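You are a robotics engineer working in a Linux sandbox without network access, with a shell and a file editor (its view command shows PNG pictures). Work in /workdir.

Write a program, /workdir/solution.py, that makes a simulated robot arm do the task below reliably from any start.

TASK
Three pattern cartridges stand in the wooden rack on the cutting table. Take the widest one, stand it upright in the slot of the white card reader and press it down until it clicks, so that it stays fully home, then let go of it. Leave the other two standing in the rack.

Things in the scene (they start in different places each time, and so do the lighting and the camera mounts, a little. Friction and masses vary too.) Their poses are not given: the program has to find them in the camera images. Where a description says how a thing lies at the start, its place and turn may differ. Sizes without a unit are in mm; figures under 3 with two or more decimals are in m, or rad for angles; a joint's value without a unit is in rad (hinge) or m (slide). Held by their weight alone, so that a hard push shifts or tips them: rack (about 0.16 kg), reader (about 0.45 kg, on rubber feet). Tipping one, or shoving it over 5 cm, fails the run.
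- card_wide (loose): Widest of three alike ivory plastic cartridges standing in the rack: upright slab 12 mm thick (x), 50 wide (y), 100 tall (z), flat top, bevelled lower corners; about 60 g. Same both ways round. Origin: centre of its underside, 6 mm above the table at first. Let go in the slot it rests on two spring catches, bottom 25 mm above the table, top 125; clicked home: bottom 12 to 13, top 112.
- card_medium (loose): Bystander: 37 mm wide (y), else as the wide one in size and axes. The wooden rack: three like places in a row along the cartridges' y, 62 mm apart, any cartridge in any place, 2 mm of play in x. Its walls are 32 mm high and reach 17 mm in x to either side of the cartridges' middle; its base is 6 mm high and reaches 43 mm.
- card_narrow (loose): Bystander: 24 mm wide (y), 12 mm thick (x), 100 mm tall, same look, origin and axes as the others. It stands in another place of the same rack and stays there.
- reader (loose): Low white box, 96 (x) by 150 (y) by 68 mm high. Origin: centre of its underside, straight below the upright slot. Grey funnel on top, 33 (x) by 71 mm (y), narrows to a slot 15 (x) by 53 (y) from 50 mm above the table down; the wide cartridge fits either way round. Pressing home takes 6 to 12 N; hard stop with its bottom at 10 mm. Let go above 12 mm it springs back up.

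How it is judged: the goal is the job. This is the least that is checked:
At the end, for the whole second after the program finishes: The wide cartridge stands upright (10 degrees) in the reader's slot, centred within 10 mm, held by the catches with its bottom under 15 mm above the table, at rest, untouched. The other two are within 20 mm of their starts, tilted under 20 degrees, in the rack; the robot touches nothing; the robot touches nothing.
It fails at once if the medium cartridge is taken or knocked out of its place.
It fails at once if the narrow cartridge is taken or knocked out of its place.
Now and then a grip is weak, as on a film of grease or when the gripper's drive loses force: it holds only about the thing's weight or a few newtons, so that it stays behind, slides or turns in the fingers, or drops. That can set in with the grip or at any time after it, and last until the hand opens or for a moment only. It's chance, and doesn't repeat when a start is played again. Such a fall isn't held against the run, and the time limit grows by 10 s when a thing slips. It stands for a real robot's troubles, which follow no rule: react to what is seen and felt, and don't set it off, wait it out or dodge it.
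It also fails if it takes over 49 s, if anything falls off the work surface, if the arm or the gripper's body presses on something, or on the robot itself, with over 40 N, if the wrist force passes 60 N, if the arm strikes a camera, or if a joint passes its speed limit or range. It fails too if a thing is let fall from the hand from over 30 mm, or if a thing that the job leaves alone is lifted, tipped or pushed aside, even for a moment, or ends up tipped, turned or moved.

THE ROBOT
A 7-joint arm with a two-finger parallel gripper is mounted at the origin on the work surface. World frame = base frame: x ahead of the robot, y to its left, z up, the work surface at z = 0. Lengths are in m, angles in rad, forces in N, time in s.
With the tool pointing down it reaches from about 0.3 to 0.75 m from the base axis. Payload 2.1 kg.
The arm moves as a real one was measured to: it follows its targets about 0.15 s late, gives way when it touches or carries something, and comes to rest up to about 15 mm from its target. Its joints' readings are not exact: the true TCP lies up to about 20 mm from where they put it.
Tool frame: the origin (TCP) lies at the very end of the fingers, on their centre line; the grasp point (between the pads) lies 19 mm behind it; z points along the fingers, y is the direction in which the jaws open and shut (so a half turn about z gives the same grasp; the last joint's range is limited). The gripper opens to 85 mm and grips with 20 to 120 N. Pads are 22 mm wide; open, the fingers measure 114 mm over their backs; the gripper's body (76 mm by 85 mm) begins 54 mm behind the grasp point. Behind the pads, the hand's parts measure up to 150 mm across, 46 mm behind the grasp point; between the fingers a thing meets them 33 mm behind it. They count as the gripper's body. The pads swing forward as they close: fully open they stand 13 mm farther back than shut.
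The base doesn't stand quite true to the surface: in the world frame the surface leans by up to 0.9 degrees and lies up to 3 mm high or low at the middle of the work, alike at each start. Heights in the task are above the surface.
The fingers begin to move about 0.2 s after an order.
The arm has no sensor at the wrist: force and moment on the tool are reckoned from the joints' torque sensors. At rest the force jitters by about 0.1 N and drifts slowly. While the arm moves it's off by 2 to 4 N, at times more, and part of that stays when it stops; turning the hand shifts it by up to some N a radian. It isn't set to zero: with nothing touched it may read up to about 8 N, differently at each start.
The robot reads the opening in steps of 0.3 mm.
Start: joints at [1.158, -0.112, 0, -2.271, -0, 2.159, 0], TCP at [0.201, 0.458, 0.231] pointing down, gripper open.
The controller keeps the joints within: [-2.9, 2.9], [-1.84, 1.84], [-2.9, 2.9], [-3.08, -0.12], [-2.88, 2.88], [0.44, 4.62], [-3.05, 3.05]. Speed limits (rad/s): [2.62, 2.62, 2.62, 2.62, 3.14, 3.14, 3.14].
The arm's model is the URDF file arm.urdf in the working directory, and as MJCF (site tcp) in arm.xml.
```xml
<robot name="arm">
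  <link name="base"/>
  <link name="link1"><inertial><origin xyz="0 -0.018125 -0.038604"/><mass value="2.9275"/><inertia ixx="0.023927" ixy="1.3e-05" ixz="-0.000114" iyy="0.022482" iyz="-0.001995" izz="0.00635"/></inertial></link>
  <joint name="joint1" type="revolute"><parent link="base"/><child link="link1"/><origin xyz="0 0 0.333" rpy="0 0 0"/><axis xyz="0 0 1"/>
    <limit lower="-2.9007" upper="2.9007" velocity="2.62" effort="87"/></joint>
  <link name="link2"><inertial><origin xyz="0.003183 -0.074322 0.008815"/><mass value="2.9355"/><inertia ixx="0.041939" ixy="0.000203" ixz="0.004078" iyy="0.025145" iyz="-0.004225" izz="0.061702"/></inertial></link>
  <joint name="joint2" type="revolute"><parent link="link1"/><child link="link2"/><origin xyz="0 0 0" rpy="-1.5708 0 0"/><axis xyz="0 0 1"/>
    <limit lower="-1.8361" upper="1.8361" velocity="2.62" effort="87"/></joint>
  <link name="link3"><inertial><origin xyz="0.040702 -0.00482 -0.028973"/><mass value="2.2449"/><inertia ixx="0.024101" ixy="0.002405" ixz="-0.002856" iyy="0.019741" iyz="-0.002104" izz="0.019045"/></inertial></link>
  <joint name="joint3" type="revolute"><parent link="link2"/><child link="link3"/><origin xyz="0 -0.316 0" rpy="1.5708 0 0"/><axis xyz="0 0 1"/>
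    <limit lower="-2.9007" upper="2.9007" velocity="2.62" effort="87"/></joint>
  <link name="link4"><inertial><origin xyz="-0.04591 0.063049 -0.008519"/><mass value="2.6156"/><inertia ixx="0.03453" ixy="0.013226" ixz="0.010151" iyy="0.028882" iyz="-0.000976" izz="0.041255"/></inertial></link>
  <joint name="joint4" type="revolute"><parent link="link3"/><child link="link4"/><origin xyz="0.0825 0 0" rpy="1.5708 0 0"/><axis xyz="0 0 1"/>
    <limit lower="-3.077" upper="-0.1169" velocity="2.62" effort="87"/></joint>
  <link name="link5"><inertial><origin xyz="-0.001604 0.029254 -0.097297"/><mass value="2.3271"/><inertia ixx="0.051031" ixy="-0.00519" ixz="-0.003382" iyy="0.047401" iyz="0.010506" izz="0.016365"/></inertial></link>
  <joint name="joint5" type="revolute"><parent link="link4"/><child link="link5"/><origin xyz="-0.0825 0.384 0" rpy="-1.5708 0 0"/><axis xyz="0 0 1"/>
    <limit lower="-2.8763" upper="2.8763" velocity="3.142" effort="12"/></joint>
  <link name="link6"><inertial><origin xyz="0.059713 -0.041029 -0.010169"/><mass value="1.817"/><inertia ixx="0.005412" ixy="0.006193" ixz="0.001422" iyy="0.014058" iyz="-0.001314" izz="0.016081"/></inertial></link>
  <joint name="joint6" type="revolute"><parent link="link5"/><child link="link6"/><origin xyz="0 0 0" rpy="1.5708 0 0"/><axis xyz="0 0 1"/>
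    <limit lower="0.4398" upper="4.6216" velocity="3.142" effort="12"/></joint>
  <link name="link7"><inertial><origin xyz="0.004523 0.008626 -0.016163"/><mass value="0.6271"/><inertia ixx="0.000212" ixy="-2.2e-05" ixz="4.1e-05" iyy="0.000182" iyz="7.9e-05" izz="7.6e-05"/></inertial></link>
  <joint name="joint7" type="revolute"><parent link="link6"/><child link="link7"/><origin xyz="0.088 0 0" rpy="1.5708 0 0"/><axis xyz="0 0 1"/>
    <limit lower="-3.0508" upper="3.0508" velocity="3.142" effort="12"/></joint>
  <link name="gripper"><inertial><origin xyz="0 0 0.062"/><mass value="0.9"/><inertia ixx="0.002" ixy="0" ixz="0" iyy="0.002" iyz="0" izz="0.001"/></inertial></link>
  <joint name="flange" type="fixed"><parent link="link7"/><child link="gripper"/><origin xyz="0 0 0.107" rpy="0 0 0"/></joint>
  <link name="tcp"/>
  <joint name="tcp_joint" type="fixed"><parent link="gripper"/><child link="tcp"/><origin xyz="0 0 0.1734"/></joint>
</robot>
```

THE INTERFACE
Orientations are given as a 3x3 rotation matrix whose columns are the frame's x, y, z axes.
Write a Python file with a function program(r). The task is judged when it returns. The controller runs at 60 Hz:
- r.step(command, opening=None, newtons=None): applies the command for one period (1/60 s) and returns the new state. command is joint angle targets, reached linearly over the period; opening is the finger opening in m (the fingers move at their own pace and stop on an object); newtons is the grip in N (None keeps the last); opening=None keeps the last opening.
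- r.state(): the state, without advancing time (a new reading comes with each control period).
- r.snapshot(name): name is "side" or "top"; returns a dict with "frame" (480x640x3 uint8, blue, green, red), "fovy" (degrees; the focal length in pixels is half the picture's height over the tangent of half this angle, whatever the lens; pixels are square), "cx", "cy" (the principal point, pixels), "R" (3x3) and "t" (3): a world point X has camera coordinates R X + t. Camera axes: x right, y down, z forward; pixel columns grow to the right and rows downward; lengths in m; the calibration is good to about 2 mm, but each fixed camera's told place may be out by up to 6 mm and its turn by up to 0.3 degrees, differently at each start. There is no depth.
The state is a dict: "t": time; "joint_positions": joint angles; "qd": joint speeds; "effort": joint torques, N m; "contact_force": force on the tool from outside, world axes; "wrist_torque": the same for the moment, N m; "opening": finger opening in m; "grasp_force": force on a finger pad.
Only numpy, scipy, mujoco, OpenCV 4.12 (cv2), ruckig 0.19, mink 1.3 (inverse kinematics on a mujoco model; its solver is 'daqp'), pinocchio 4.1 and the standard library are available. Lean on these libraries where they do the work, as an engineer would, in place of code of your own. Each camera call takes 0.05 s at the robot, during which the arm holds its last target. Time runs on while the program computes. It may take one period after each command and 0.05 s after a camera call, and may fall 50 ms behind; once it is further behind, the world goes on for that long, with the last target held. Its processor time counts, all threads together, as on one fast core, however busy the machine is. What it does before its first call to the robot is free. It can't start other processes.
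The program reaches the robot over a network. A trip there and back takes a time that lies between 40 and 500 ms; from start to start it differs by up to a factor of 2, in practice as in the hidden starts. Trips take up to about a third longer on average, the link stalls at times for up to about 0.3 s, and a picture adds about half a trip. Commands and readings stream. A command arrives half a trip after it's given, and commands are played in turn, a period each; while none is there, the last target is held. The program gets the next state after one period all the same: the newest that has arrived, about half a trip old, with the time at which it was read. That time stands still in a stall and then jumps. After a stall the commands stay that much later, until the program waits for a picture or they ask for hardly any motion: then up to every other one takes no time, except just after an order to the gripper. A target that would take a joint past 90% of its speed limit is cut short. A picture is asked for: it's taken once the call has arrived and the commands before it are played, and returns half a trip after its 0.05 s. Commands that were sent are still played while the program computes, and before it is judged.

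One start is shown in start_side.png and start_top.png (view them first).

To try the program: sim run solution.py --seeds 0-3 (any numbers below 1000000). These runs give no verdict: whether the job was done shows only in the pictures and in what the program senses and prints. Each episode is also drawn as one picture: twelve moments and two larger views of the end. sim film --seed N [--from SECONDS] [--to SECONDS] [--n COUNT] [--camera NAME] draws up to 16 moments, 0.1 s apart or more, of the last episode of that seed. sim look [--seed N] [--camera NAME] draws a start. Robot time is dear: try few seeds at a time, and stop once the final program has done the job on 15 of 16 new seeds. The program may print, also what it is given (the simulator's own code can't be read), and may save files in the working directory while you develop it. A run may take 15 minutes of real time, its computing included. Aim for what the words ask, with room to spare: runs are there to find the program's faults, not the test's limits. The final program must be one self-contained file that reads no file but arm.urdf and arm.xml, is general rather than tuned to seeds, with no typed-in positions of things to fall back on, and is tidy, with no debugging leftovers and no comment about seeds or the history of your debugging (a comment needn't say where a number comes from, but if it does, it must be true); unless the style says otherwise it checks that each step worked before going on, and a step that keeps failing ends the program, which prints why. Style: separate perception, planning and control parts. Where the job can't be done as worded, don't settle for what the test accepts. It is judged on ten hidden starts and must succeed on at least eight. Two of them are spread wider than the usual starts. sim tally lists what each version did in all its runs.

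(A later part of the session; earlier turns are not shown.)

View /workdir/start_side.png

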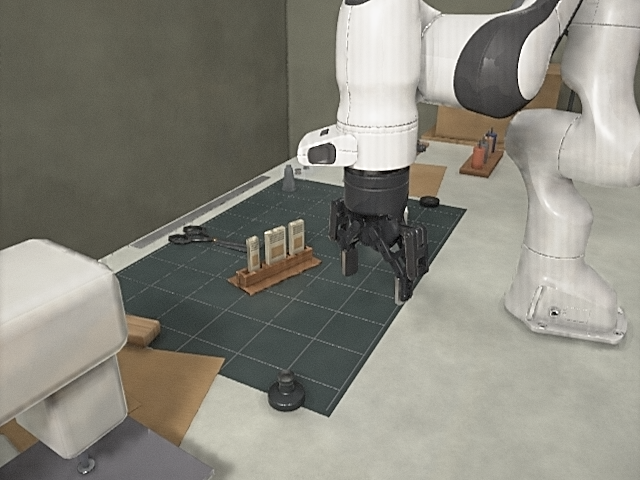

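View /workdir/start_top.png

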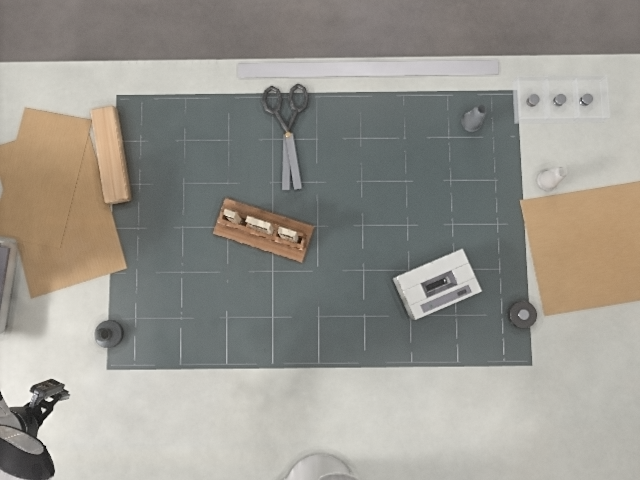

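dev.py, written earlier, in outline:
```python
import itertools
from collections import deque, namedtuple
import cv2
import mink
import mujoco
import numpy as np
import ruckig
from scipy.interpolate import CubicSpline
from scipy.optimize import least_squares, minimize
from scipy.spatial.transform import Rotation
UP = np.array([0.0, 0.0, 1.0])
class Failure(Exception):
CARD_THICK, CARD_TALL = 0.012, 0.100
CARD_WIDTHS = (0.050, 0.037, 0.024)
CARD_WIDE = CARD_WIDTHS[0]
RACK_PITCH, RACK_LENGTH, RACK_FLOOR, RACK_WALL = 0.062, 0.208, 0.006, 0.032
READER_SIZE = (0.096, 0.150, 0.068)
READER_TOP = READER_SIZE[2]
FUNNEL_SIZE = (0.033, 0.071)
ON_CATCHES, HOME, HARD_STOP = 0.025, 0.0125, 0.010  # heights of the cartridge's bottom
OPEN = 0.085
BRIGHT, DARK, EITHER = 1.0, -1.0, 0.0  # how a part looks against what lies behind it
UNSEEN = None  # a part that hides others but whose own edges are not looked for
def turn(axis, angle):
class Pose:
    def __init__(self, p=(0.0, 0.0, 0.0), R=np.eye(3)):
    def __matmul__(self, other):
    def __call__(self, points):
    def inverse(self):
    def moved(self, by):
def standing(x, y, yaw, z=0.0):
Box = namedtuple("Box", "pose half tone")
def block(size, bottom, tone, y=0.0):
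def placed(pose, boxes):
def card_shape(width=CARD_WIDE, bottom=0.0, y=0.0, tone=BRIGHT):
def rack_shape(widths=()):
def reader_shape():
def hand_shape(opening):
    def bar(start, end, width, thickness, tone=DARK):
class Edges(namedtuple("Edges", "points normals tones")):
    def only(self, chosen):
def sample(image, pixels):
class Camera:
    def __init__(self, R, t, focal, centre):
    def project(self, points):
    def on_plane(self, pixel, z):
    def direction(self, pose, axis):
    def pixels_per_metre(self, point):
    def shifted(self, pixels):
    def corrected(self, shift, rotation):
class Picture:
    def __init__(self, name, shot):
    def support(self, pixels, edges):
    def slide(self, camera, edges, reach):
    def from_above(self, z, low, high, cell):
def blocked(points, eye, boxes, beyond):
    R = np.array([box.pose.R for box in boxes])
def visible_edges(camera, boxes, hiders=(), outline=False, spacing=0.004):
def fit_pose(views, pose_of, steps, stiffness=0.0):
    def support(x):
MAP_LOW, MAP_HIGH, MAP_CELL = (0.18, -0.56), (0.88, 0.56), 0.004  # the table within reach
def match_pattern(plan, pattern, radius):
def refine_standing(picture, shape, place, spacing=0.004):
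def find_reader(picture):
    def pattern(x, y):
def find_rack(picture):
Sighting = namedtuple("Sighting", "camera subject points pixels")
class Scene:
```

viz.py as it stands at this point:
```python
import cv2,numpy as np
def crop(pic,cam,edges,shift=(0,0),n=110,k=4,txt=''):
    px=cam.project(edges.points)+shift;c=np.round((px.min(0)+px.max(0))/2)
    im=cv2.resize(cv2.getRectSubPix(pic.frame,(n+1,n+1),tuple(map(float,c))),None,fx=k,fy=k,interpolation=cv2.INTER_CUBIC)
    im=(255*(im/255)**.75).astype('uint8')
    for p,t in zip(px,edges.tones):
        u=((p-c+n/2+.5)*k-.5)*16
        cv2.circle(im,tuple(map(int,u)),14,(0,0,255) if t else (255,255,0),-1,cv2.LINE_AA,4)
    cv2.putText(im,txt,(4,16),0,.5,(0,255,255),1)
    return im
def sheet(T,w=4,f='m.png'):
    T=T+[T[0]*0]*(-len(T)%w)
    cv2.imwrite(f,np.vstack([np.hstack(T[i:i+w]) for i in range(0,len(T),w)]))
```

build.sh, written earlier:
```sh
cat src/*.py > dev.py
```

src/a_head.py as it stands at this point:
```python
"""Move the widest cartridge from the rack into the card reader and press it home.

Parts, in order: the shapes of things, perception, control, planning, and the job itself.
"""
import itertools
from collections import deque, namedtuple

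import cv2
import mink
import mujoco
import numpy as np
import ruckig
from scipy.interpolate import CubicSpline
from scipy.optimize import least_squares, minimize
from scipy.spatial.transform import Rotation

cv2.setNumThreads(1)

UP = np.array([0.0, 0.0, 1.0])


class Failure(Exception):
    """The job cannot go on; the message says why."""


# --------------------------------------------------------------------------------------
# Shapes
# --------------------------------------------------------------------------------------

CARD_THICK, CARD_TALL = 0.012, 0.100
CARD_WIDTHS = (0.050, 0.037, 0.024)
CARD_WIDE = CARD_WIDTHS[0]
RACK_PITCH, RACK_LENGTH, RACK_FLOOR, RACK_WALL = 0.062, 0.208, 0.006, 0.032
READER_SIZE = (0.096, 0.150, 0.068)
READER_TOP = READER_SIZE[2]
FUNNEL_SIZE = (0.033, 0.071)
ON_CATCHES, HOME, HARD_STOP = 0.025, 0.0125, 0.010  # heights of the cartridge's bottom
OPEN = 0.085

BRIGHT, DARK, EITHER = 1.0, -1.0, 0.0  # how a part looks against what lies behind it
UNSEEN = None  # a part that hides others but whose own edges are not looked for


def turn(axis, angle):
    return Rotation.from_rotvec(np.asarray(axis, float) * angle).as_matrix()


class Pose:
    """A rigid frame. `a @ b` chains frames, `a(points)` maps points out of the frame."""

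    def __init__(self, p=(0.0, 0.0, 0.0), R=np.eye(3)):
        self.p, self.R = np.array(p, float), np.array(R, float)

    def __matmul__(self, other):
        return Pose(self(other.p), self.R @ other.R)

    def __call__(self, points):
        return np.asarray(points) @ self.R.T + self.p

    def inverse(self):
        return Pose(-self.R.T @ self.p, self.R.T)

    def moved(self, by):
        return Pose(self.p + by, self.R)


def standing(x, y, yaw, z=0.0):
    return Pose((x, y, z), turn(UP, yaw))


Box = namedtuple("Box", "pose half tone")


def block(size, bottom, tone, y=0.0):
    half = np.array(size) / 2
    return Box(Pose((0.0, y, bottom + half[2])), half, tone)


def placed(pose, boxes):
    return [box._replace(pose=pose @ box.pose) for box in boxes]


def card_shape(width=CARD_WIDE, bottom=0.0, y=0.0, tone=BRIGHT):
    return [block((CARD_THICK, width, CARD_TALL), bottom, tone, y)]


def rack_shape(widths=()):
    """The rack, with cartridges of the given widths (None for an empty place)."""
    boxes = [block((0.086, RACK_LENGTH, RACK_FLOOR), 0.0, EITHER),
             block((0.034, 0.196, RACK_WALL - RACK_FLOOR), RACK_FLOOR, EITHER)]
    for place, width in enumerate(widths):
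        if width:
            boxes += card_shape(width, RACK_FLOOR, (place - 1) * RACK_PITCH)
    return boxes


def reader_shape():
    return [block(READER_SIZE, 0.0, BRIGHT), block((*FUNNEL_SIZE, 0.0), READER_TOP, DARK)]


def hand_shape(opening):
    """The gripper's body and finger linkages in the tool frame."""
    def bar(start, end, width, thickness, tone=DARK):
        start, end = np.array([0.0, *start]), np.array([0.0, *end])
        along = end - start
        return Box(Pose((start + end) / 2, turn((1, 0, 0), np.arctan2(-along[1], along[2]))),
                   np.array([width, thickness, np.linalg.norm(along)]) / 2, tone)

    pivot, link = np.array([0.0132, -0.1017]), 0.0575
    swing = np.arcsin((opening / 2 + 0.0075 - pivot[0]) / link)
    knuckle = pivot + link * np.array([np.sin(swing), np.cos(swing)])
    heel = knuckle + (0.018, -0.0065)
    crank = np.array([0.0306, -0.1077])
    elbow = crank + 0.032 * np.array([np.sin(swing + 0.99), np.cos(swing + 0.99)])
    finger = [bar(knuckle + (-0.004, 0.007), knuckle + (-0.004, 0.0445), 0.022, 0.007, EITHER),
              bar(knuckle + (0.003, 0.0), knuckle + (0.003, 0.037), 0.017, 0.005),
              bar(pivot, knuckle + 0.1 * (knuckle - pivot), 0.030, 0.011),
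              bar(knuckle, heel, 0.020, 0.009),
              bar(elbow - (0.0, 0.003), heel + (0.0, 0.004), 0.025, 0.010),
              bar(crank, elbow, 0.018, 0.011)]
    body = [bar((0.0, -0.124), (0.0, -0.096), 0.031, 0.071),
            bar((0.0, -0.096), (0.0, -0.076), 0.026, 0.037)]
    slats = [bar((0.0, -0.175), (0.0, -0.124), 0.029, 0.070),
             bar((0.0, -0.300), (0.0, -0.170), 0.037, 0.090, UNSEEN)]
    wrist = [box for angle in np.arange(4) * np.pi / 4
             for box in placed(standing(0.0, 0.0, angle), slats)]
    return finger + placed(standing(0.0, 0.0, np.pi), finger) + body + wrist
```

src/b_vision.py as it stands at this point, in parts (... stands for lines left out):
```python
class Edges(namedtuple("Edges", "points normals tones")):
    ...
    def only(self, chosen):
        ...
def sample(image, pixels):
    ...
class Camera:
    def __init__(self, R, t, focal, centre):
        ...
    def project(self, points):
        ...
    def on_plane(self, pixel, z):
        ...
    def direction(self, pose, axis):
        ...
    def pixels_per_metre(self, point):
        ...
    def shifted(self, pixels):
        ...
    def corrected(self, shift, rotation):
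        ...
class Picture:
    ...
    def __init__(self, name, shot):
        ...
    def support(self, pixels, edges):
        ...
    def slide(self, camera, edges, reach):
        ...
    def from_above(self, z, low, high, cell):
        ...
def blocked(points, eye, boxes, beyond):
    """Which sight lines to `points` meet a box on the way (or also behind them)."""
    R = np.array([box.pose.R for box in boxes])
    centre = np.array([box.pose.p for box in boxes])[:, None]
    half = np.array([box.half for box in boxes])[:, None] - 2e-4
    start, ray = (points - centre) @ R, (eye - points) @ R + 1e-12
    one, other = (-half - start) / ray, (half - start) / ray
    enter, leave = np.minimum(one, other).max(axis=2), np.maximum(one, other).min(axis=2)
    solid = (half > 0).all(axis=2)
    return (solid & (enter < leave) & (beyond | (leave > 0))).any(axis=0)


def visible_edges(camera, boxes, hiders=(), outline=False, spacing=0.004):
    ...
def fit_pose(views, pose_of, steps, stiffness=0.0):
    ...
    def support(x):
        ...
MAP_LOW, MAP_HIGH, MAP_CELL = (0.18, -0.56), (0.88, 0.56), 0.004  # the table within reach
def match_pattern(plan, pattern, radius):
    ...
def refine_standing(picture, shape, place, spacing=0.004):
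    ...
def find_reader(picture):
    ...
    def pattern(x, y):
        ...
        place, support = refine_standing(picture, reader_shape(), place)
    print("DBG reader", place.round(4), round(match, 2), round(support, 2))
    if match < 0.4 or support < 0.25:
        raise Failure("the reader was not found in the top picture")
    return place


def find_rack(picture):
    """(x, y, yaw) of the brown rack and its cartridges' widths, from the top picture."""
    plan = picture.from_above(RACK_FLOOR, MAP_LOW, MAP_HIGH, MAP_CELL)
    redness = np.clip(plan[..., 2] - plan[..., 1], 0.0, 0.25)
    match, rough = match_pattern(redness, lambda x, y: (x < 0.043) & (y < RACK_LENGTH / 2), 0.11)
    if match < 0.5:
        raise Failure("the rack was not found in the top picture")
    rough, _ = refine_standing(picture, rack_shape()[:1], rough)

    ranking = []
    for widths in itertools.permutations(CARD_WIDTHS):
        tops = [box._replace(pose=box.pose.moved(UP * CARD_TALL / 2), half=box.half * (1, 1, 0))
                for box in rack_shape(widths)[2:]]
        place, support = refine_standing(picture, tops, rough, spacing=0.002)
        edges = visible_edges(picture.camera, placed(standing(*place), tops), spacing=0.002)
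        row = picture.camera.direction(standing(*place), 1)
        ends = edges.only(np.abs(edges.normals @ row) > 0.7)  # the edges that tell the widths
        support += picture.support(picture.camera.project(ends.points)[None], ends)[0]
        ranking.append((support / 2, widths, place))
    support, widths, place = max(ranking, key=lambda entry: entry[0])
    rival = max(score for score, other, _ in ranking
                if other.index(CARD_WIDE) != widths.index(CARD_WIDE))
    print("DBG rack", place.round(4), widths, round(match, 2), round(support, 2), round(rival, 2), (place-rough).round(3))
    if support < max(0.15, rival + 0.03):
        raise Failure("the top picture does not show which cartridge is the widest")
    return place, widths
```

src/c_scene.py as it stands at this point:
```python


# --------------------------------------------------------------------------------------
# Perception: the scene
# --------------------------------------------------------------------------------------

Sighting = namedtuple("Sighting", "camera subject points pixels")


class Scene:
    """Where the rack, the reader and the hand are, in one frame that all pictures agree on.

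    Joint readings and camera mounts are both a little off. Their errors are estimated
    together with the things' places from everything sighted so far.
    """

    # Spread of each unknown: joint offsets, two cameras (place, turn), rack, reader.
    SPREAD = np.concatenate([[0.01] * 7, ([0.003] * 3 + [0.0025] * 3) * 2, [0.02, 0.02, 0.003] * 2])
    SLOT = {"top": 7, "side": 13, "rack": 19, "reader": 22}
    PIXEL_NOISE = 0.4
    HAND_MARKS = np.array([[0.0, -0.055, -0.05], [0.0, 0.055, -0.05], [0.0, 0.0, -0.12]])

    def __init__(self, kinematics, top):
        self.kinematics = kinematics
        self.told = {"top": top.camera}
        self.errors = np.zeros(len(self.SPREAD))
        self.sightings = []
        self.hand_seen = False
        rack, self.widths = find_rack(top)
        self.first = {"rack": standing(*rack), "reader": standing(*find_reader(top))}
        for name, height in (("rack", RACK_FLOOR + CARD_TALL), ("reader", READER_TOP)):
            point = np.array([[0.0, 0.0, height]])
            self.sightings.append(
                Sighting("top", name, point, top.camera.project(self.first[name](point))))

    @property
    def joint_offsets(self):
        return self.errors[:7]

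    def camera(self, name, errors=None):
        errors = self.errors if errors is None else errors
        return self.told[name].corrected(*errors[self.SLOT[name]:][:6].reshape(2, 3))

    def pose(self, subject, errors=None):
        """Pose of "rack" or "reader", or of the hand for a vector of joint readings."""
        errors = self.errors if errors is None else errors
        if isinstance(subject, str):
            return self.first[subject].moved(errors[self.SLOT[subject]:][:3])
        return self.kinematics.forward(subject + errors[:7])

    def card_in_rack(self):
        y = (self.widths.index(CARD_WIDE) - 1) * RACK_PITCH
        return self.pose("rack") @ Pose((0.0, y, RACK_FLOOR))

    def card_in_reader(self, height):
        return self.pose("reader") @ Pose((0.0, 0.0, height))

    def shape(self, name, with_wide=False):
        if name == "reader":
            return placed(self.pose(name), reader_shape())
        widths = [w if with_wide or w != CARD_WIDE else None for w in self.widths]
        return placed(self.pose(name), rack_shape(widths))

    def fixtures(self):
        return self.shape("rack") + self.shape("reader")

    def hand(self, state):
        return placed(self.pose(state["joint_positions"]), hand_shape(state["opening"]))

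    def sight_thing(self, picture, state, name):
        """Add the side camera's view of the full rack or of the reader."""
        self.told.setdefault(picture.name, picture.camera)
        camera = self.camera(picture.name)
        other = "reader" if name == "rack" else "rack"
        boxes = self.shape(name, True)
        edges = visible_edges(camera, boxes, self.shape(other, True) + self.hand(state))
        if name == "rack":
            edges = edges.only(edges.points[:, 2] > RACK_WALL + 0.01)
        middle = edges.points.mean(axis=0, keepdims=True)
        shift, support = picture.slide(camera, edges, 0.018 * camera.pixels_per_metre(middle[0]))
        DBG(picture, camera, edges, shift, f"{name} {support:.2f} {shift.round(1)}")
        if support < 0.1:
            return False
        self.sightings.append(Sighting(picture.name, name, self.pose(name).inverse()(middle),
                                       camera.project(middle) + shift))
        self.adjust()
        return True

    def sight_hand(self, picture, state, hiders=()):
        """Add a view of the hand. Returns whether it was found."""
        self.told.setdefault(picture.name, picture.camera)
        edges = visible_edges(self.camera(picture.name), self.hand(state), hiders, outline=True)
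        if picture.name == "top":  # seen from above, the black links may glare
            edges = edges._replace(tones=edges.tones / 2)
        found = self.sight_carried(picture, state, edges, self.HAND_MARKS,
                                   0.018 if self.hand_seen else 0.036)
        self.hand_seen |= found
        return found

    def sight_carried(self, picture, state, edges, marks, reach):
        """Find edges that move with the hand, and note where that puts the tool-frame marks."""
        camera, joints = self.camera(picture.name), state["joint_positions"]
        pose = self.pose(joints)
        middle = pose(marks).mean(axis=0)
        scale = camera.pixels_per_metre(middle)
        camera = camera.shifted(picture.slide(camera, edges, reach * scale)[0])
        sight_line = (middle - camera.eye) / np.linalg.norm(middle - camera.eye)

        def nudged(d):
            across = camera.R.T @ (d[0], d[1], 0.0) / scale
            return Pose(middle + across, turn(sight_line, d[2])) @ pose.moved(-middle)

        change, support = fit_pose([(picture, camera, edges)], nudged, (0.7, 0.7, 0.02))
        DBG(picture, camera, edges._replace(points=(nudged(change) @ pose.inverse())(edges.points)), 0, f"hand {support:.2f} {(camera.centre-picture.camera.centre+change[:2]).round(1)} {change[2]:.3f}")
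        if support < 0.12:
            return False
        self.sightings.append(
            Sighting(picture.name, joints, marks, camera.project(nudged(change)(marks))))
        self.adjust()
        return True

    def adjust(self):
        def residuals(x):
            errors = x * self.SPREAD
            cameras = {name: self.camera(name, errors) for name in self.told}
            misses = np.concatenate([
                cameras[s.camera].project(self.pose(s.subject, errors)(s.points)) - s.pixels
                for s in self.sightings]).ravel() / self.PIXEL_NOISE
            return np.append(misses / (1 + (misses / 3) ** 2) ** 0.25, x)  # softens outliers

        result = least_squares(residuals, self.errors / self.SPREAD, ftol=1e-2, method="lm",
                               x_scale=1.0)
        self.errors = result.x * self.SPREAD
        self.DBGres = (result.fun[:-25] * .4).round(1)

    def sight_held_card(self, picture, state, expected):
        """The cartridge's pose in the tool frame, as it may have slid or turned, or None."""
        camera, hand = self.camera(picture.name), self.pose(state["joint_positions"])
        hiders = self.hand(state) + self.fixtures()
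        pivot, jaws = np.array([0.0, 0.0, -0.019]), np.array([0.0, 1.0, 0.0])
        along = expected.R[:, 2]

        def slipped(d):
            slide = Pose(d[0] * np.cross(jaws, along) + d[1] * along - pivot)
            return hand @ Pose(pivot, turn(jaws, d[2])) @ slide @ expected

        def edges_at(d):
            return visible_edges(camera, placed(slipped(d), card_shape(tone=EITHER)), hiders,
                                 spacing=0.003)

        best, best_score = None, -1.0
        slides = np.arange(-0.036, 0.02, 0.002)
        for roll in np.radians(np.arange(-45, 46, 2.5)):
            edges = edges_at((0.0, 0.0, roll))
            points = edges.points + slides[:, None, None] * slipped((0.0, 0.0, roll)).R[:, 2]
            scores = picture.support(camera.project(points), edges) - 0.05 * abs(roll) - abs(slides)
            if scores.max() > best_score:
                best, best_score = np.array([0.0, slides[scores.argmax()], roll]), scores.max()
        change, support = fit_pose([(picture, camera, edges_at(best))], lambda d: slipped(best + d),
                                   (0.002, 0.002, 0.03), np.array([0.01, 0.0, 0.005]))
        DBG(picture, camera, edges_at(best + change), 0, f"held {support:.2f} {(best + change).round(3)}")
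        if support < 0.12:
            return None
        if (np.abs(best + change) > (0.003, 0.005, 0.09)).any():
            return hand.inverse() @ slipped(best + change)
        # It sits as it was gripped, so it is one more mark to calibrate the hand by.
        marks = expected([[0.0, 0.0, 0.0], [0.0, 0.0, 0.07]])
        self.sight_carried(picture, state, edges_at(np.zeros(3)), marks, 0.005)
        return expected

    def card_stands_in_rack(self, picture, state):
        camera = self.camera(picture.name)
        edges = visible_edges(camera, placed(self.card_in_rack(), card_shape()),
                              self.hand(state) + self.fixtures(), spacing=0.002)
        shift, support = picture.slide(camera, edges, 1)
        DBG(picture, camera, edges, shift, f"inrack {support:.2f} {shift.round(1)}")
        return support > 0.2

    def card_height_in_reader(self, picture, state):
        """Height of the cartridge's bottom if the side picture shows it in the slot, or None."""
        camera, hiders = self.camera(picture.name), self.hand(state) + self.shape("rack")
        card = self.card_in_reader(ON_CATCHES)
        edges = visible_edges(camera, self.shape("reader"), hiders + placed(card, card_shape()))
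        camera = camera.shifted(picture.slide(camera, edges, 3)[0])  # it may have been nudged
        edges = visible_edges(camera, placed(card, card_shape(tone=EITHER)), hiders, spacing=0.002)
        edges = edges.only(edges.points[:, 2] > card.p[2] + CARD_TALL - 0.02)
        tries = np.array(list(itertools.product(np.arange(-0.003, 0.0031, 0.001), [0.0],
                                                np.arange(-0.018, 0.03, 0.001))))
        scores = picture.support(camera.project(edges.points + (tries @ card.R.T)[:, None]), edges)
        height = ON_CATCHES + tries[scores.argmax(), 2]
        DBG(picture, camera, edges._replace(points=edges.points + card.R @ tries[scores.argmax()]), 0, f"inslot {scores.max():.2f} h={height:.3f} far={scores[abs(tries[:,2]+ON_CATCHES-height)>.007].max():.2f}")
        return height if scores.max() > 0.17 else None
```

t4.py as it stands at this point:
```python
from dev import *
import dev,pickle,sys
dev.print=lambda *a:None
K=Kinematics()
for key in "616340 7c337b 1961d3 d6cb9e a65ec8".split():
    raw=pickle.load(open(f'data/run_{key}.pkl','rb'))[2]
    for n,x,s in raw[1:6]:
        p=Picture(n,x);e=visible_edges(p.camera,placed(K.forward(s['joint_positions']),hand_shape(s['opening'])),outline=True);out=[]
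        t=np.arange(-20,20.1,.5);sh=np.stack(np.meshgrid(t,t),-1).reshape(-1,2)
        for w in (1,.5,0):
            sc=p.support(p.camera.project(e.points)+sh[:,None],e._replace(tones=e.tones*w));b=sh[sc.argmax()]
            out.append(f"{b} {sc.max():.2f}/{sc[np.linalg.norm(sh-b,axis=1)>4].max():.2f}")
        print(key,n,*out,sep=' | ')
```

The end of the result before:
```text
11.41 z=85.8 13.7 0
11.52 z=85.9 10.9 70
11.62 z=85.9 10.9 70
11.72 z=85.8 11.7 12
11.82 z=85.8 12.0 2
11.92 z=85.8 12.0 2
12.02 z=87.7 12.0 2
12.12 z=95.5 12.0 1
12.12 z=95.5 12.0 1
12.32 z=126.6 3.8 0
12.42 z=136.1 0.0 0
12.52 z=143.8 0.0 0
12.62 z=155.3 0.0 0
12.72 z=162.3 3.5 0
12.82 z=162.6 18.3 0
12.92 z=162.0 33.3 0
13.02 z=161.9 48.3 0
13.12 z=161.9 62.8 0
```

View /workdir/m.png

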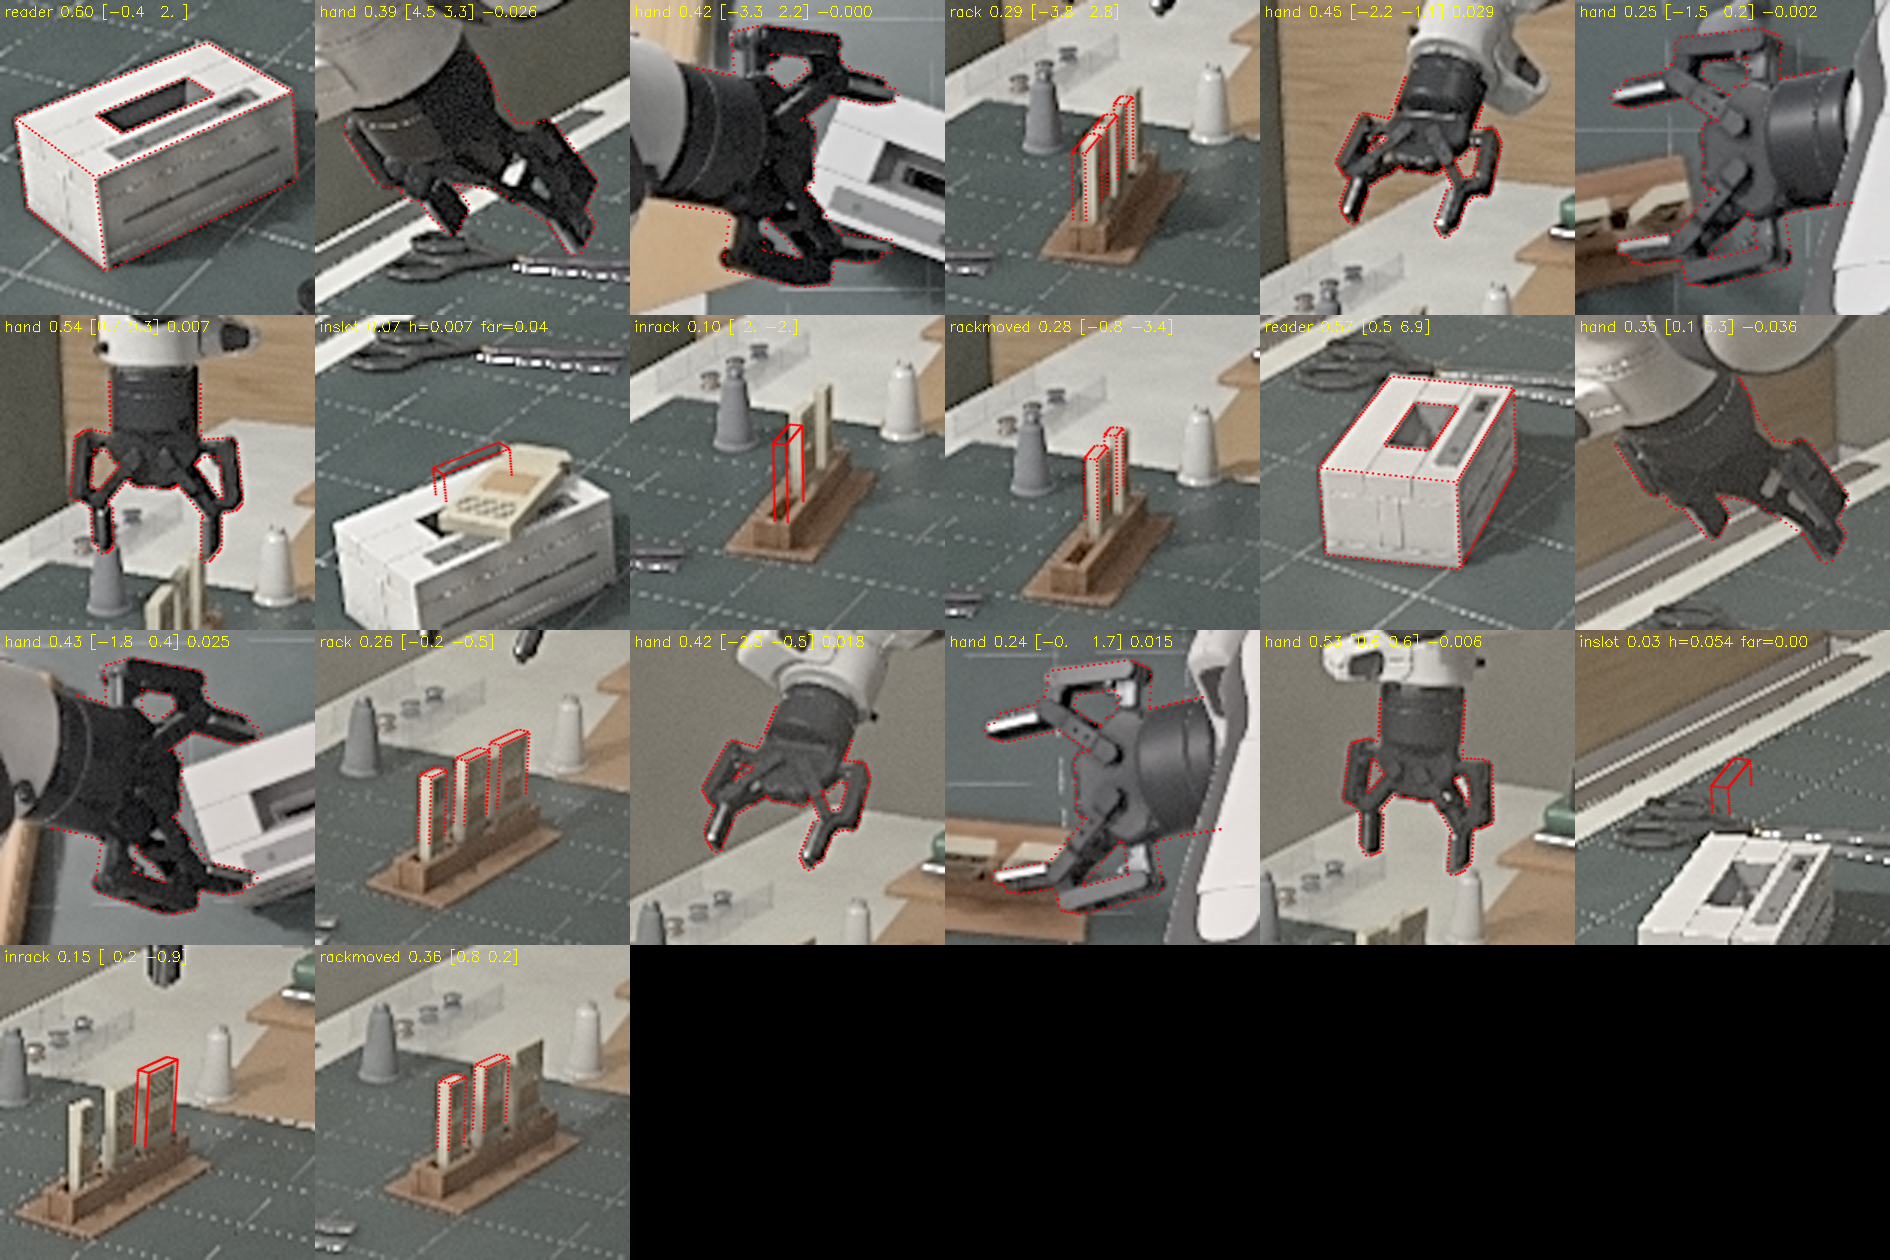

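```bash
cd /workdir; cat > t5.py <<'E'
from dev import *
import dev,pickle,sys,glob
from viz import *
dev.print=lambda *a:None
K=Kinematics();T=[]
for f in sorted(glob.glob('data/run_*.pkl')):
    raw=pickle.load(open(f,'rb'))[2];S=Scene(K,Picture(*raw[0][:2]))
    n,x,s=raw[3];p=Picture(n,x);out=[]
    e0=visible_edges(p.camera,S.shape('rack',True),S.shape('reader')+S.hand(s));e1=visible_edges(p.camera,S.shape('rack',True),S.shape('reader')+S.hand(s),outline=True)
    t=np.arange(-9,9.1,.25);sh=np.stack(np.meshgrid(t,t),-1).reshape(-1,2)
    for e in (e0.only(e0.points[:,2]>.042),e0,e0._replace(tones=e0.tones*.5),e1._replace(tones=e1.tones*.5)):
        sc=p.support(p.camera.project(e.points)+sh[:,None],e);b=sh[sc.argmax()]
        out.append(f"{b[0]:5.2f} {b[1]:5.2f} {sc.max():.2f}/{sc[np.linalg.norm(sh-b,axis=1)>2.2].max():.2f}")
    print(f,*out,sep=' | ')
    e=e0._replace(tones=e0.tones*.5);T.append(crop(p,p.camera,e,p.slide(p.camera,e,9)[0],n=96))
sheet(T,5)
E
python t5.py
```

View /workdir/m.png

```text
data/run_1961d3.pkl | -1.00  2.50 0.40/0.29 | -1.00  2.50 0.36/0.31 | -1.00  2.75 0.37/0.32 | -0.75  3.00 0.42/0.31
data/run_616340.pkl |  3.50  4.75 0.44/0.33 |  3.50  4.50 0.42/0.34 |  3.50  4.50 0.42/0.34 |  3.75  4.75 0.40/0.34
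data/run_75db1e.pkl | -2.00  0.25 0.48/0.37 | -2.00  0.25 0.41/0.26 | -2.00  0.25 0.41/0.27 | -2.50 -0.75 0.46/0.33
data/run_7c337b.pkl |  0.50 -0.50 0.44/0.34 |  0.75 -1.00 0.44/0.34 |  0.75 -1.00 0.44/0.35 |  1.00 -1.00 0.48/0.42
data/run_a65ec8.pkl | -2.50  4.75 0.55/0.45 | -2.50  4.75 0.45/0.33 | -2.50  4.75 0.45/0.34 | -2.50  4.50 0.52/0.45
data/run_a83ccd.pkl | -3.75  3.00 0.29/0.28 | -0.50  0.50 0.25/0.22 | -0.50  0.50 0.29/0.24 |  0.50 -0.75 0.30/0.25
data/run_babca7.pkl | -2.50  1.25 0.43/0.37 | -2.50  0.25 0.37/0.34 | -2.50  0.25 0.37/0.34 | -2.50  0.00 0.56/0.43
data/run_c89af4.pkl |  2.00  0.00 0.32/0.23 |  2.25  0.00 0.33/0.26 |  2.25  0.00 0.34/0.28 |  2.75 -0.25 0.38/0.31
data/run_cf43b4.pkl |  0.50  3.50 0.25/0.18 |  0.50  4.00 0.29/0.20 |  0.50  4.00 0.31/0.21 |  0.00  2.75 0.28/0.24
data/run_d6cb9e.pkl |  0.75 -1.75 0.37/0.26 |  0.75 -1.50 0.39/0.26 |  0.75 -1.50 0.40/0.28 |  0.75 -1.50 0.36/0.31
```

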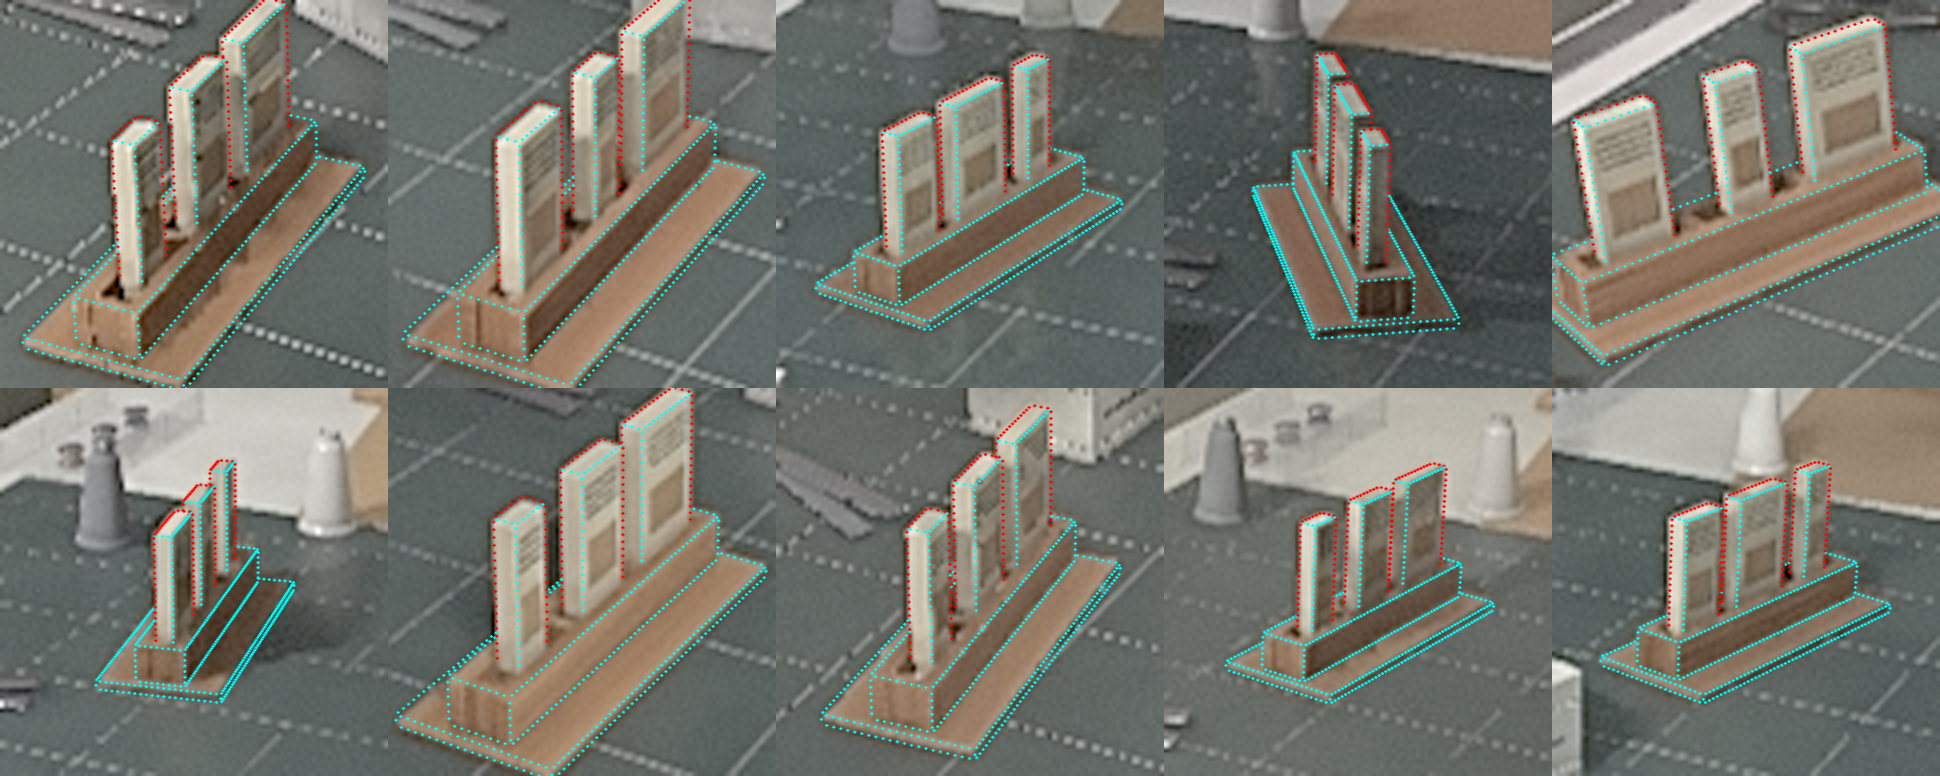

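```bash
cd /workdir; python - <<'E'
s=open('src/a_head.py').read()
s=s.replace("block((0.034, 0.196, ","block((0.034, 0.192, ")
s=s.replace("import least_squares, minimize","import differential_evolution, least_squares, minimize")
s=s.replace('''def card_shape(''','''def gaps(these, those):
    """For each pair of boxes, a lower bound of their distance; negative where they overlap."""
    (Ra, pa, ha), (Rb, pb, hb) = unpacked(these), unpacked(those)
    a, b = np.broadcast_arrays(Ra.swapaxes(1, 2)[:, None], Rb.swapaxes(1, 2)[None])
    crossed = np.cross(a[:, :, :, None], b[:, :, None]).reshape(*a.shape[:2], 9, 3)
    axes = np.concatenate([a, b, crossed], axis=2)
    axes /= np.linalg.norm(axes, axis=3, keepdims=True) + 1e-9
    apart = np.abs(axes @ (pa[:, None] - pb[None])[..., None])
    reach = (np.abs(axes @ Ra[:, None]) @ ha[:, None, :, None]
             + np.abs(axes @ Rb[None]) @ hb[None, :, :, None])
    return np.where(np.abs(axes).sum(3) > 0.5, (apart - reach)[..., 0], -np.inf).max(axis=2)


def unpacked(boxes):
    return (np.array([box.pose.R for box in boxes]), np.array([box.pose.p for box in boxes]),
            np.array([box.half for box in boxes]))


def corners(box):
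    return box.pose(np.array(list(itertools.product((-1, 1), repeat=3))) * box.half)


def card_shape(''')
s=s.replace('''    return finger + placed(standing(0.0, 0.0, np.pi), finger) + body + wrist
''','''    handle = placed(standing(0.0, 0.0, -np.pi / 4),
                    [bar((0.05, -0.235), (0.05, -0.185), 0.060, 0.100, UNSEEN)])
    return finger + placed(standing(0.0, 0.0, np.pi), finger) + body + wrist + handle
''')
open('src/a_head.py','w').write(s)

s=open('src/b_vision.py').read()
s=s.replace('''    R = np.array([box.pose.R for box in boxes])
    centre = np.array([box.pose.p for box in boxes])[:, None]
    half = np.array([box.half for box in boxes])[:, None] - 2e-4
    start, ray = (points - centre) @ R,''','''    R, centre, half = unpacked(boxes)
    half = half[:, None] - 2e-4
    start, ray = (points - centre[:, None]) @ R,''')
s=s.replace('''def find_rack(picture):''','''def top_faces(boxes):
    return [box._replace(pose=box.pose.moved(UP * box.half[2]), half=box.half * (1, 1, 0))
            for box in boxes]


def find_rack(picture):''').replace('''        tops = [box._replace(pose=box.pose.moved(UP * CARD_TALL / 2), half=box.half * (1, 1, 0))
                for box in rack_shape(widths)[2:]]
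''','''        tops = top_faces(rack_shape(widths)[2:])
''')
open('src/b_vision.py','w').write(s)

s=open('src/c_scene.py').read()
s=s.replace('''        if name == "rack":
            edges = edges.only(edges.points[:, 2] > RACK_WALL + 0.01)
''','''        edges = edges._replace(tones=edges.tones / 2)  # the pale table may lie behind it
''')
s=s.replace('''        edges = visible_edges(camera, placed(self.card_in_rack(), card_shape()),
                              self.hand(state) + self.fixtures(), spacing=0.002)
''','''        boxes = placed(self.card_in_rack(), card_shape())
        edges = visible_edges(camera, top_faces(boxes) if picture.name == "top" else boxes,
                              self.hand(state) + self.fixtures(), spacing=0.002)
''')
s=s.replace('''    def hand(self, state):''','''    def table(self):
        level = (self.pose("rack").p[2] + self.pose("reader").p[2]) / 2
        return block((3.0, 3.0, 0.1), level - 0.1, UNSEEN)

    def hand(self, state):''')
s=s.replace("        self.kinematics = kinematics\n        self.told","        self.kinematics = kinematics\n        self.first_top = top\n        self.told")
s+='''

class FallenCardFinder:
    """Finds the wide cartridge wherever it lies or leans, from both cameras' pictures."""

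    FACE = np.array([(0.0, y, z) for y in np.linspace(-0.021, 0.021, 5)
                     for z in np.linspace(-0.046, 0.046, 9)])
    BODY = np.vstack([FACE + (0.004, 0.0, 0.0), FACE - (0.004, 0.0, 0.0)])

    def __init__(self, scene, top, side):
        self.scene = scene
        self.views = [(picture, scene.camera(picture.name)) for picture in (top, side)]

    def find(self):
        """The cartridge's pose, or None."""
        (top, top_camera), (side, side_camera) = self.views
        bystanders = self.scene.shape("rack")[2:]
        spots = top_camera.project([box.pose.p for box in top_faces(bystanders)])
        ivory = sample(top.level, spots[None])[0].mean(axis=0)

        changed = np.linalg.norm(self.colour(top.level) - self.colour(self.scene.first_top.level),
                                 axis=2) > 0.05
        shift = top.level[..., 1] - self.scene.first_top.level[..., 1]
        changed |= np.abs(shift - np.median(shift)) > 0.3
        blob = self.largest_blob(self.likeness(top, ivory, 0.35) * self.cover(top_camera, bystanders, 0)
                                 > 0.5, changed)
        if blob is None:
            return None
        beside = np.where(self.cover(side_camera, bystanders, 0), self.likeness(side, ivory, 0.9), 0.4)
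        beside = np.maximum(beside, 0.3 * (1 - self.cover(side_camera, self.scene.fixtures(), 0)))
        pose, support = self.refine(self.search(blob, beside.astype(np.float32)))
        self.DBG = (blob, beside)
        return self.right_way_up(pose) if support > 0.12 else None

    @staticmethod
    def colour(level):
        return np.stack([level[..., 2] - level[..., 1], level[..., 1] - level[..., 0]], axis=-1)

    def likeness(self, picture, ivory, shading):
        """From 0 to 1, how much each pixel looks like the cartridges' plastic."""
        hue = (self.colour(picture.level) - self.colour(ivory)) / (0.05, 0.07)
        shade = np.minimum(picture.level[..., 1] - ivory[1], 0.0) / shading
        return np.exp(-(np.sum(hue ** 2, axis=2) + shade ** 2) / 2)

    @staticmethod
    def cover(camera, boxes, inside):
        mask = np.ones((480, 640), np.uint8)
        for box in boxes:
            outline = cv2.convexHull(np.round(camera.project(corners(box))).astype(np.int32))
            cv2.fillConvexPoly(mask, outline, inside)
            cv2.polylines(mask, [outline], True, inside, 2)
        return mask

    def largest_blob(self, ivory, changed):
        """Convex outline of the largest ivory patch that was not there at the start."""
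        mask = cv2.morphologyEx(ivory.astype(np.uint8), cv2.MORPH_OPEN, np.ones((2, 2)), anchor=(0, 0))
        mask = cv2.morphologyEx(ivory.astype(np.uint8), cv2.MORPH_CLOSE, np.ones((3, 3)))
        mask = cv2.morphologyEx(mask, cv2.MORPH_OPEN, np.ones((3, 3)))
        mask = cv2.morphologyEx(mask, cv2.MORPH_CLOSE, np.ones((13, 13)))
        count, labels, stats, centres = cv2.connectedComponentsWithStats(mask)
        news = np.bincount(labels[changed], minlength=count)
        for index in range(count):
            place = self.views[0][1].on_plane(centres[index], 0.0)[:2]
            if stats[index, cv2.CC_STAT_AREA] > 2500 or (place < MAP_LOW).any() or (place > MAP_HIGH).any():
                news[index] = 0
        if news.max() < 60:
            return None
        return cv2.convexHull(cv2.findNonZero((labels == news.argmax()).astype(np.uint8)))[:, 0]

    def search(self, blob, beside):
        """The pose that fills the blob from above, is ivory from the side, and rests low."""
        (_, top_camera), (_, side_camera) = self.views
        middle = np.array(cv2.minAreaRect(blob)[0])
        near, far = top_camera.on_plane(middle, 0.0), top_camera.on_plane(middle, 1.0)
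        angles = np.linspace(0, 2 * np.pi, 24, endpoint=False)
        compass = np.array([np.cos(angles), np.sin(angles)])
        extent = (blob @ compass).max(axis=0) + 0.5
        vertices = corners(card_shape(bottom=-CARD_TALL / 2)[0])
        solids = [self.scene.table()] + self.scene.fixtures()
        Rs, ps, halves = unpacked(solids)

        def frames(x):
            R = Rotation.from_euler("ZYZ", x[3:].T).as_matrix()
            return R, near + np.outer(x[2], far - near) + np.outer(x[0], (1, 0, 0)) + np.outer(x[1], (0, 1, 0))

        def cost(x):
            R, p = frames(x)
            outline = top_camera.project(vertices @ R.swapaxes(1, 2) + p[:, None])
            misfit = np.sqrt(1 + ((outline @ compass).max(axis=1) - extent) ** 2).mean(axis=1)
            body = self.BODY @ R.swapaxes(1, 2) + p[:, None]
            seen = sample(beside, side_camera.project(body)).mean(axis=1)
            local = (body.reshape(-1, 3) - ps[:, None]) @ Rs
            sunk = (halves[:, None] - np.abs(local)).min(axis=2).max(axis=0).reshape(len(p), -1)
            return 0.3 * misfit - seen + 150 * np.clip(sunk, 0, 0.005).mean(axis=1) + 1.5 * p[:, 2]

        bounds = [(-0.015, 0.015), (-0.015, 0.015), (0.0, 0.13),
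                  (-np.pi, np.pi), (0.0, 1.75), (-np.pi / 2, np.pi / 2)]
        result = differential_evolution(cost, bounds, popsize=25, maxiter=70, tol=0, polish=False,
                                        vectorized=True, updating="deferred", seed=0)
        R, p = frames(result.x[:, None])
        return Pose(p[0], R[0]) @ Pose((0.0, 0.0, -CARD_TALL / 2))

    def refine(self, pose):
        """Fit the cartridge's edges in both pictures."""
        middle = Pose((0.0, 0.0, CARD_TALL / 2))
        for _ in range(2):
            boxes = placed(pose, card_shape(tone=BRIGHT / 2))
            views = [(picture, camera, visible_edges(camera, boxes, self.scene.fixtures()))
                     for picture, camera in self.views]

            def moved(d):
                return pose @ middle @ Pose(d[:3], turn(d[3:], 1.0)) @ middle.inverse()

            change, support = fit_pose(views, moved, [0.003] * 3 + [0.06] * 3, 0.004)
            pose = moved(change)
        for picture, camera in self.views: DBG(picture, camera, visible_edges(camera, placed(pose, card_shape()), self.scene.fixtures()), 0, f"fallen {support:.2f} {pose((0,0,.05))[2]:.3f} {pose.R[2].round(2)}")
        return pose, support

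    def right_way_up(self, pose):
        """The top end is the one with the dark print, or else the higher one."""
        top, camera = self.views[0]
        sight = camera.eye - pose.p
        facing = pose.R[:, 0] @ sight / np.linalg.norm(sight)
        upright = pose.R[2, 2] > 0
        if abs(facing) > 0.4:
            patch = np.array([(np.copysign(CARD_THICK / 2, facing), y, z)
                              for y in np.linspace(-0.013, 0.013, 7) for z in np.linspace(-0.008, 0.008, 9)])
            ends = pose(patch + np.array([0.018, 0.082])[:, None, None] * UP)
            low_end, high_end = sample(top.level, camera.project(ends)).mean(axis=(1, 2))
            print("DBG ends", low_end - high_end)
            upright = high_end < low_end
        return pose if upright else pose @ Pose((0.0, 0.0, CARD_TALL), turn((1, 0, 0), np.pi))
'''
open('src/c_scene.py','w').write(s)
E
sh build.sh; cat > t6.py <<'E'
from dev import *
import dev,pickle,sys,time
from viz import *
np.set_printoptions(suppress=True,precision=3)
K=Kinematics();T=[];SC={}
def load(key):
    raw=pickle.load(open(f'data/run_{key}.pkl','rb'))[2];P=[(Picture(n,x),s) for n,x,s in raw];dev.print=lambda *a:None;S=Scene(K,P[0][0])
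    for i,n in ((1,'reader'),(3,'rack')):
        S.sight_thing(*P[i],n);S.sight_hand(*P[i]);S.sight_hand(*P[i+1])
    S.sight_hand(*P[5],S.fixtures());dev.print=print
    i=[i for i,(p,s) in enumerate(P) if p.name=='top'][3]
    return S,P[i][0],P[i-1][0],P[i][1]
if __name__=='__main__':
  for key in sys.argv[1:]:
    S,top,side,st=load(key);print(key,S.card_stands_in_rack(top,st))
    F=FallenCardFinder(S,top,side);t=time.time();pose=F.find();print(time.time()-t)
    if pose is None: continue
    for p,c in F.views:
        e=visible_edges(c,placed(pose,card_shape()),S.fixtures());e=e._replace(tones=(pose.inverse()(e.points)[:,2]>.08)*1.);T.append(crop(p,c,e,n=80))
    class Q: frame=cv2.cvtColor((F.DBG[1]*255).astype('uint8'),cv2.COLOR_GRAY2BGR)
    T.append(crop(Q,c,e,n=80))
  sheet(T,6)
E
python t6.py a83ccd babca7 75db1e c89af4 cf43b4
```

View /workdir/m.png

```text
DBG top inrack 0.26 [-2.  -1.8]
a83ccd True
DBG top fallen 0.37 0.072 [-1.    0.06 -0.03]
DBG side fallen 0.37 0.072 [-1.    0.06 -0.03]
DBG ends 0.09371519
0.863844633102417
DBG top inrack 0.16 [2.  1.4]
babca7 False
DBG top fallen 0.60 0.067 [-0.55  0.    0.83]
DBG side fallen 0.60 0.067 [-0.55  0.    0.83]
DBG ends 0.07013798
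0.7999522686004639
DBG top inrack 0.17 [ 0.  -1.5]
75db1e False
DBG top fallen 0.37 0.023 [-0.95 -0.06  0.32]
DBG side fallen 0.37 0.023 [-0.95 -0.06  0.32]
DBG ends -0.11534119
0.7250955104827881
DBG top inrack -0.03 [-1.   1.2]
c89af4 False
DBG top fallen -0.04 0.130 [-0.96 -0.12  0.26]
DBG side fallen -0.04 0.130 [-0.96 -0.12  0.26]
0.7913691997528076
DBG top inrack 0.52 [ 0.  -1.1]
cf43b4 True
0.03527498245239258
```

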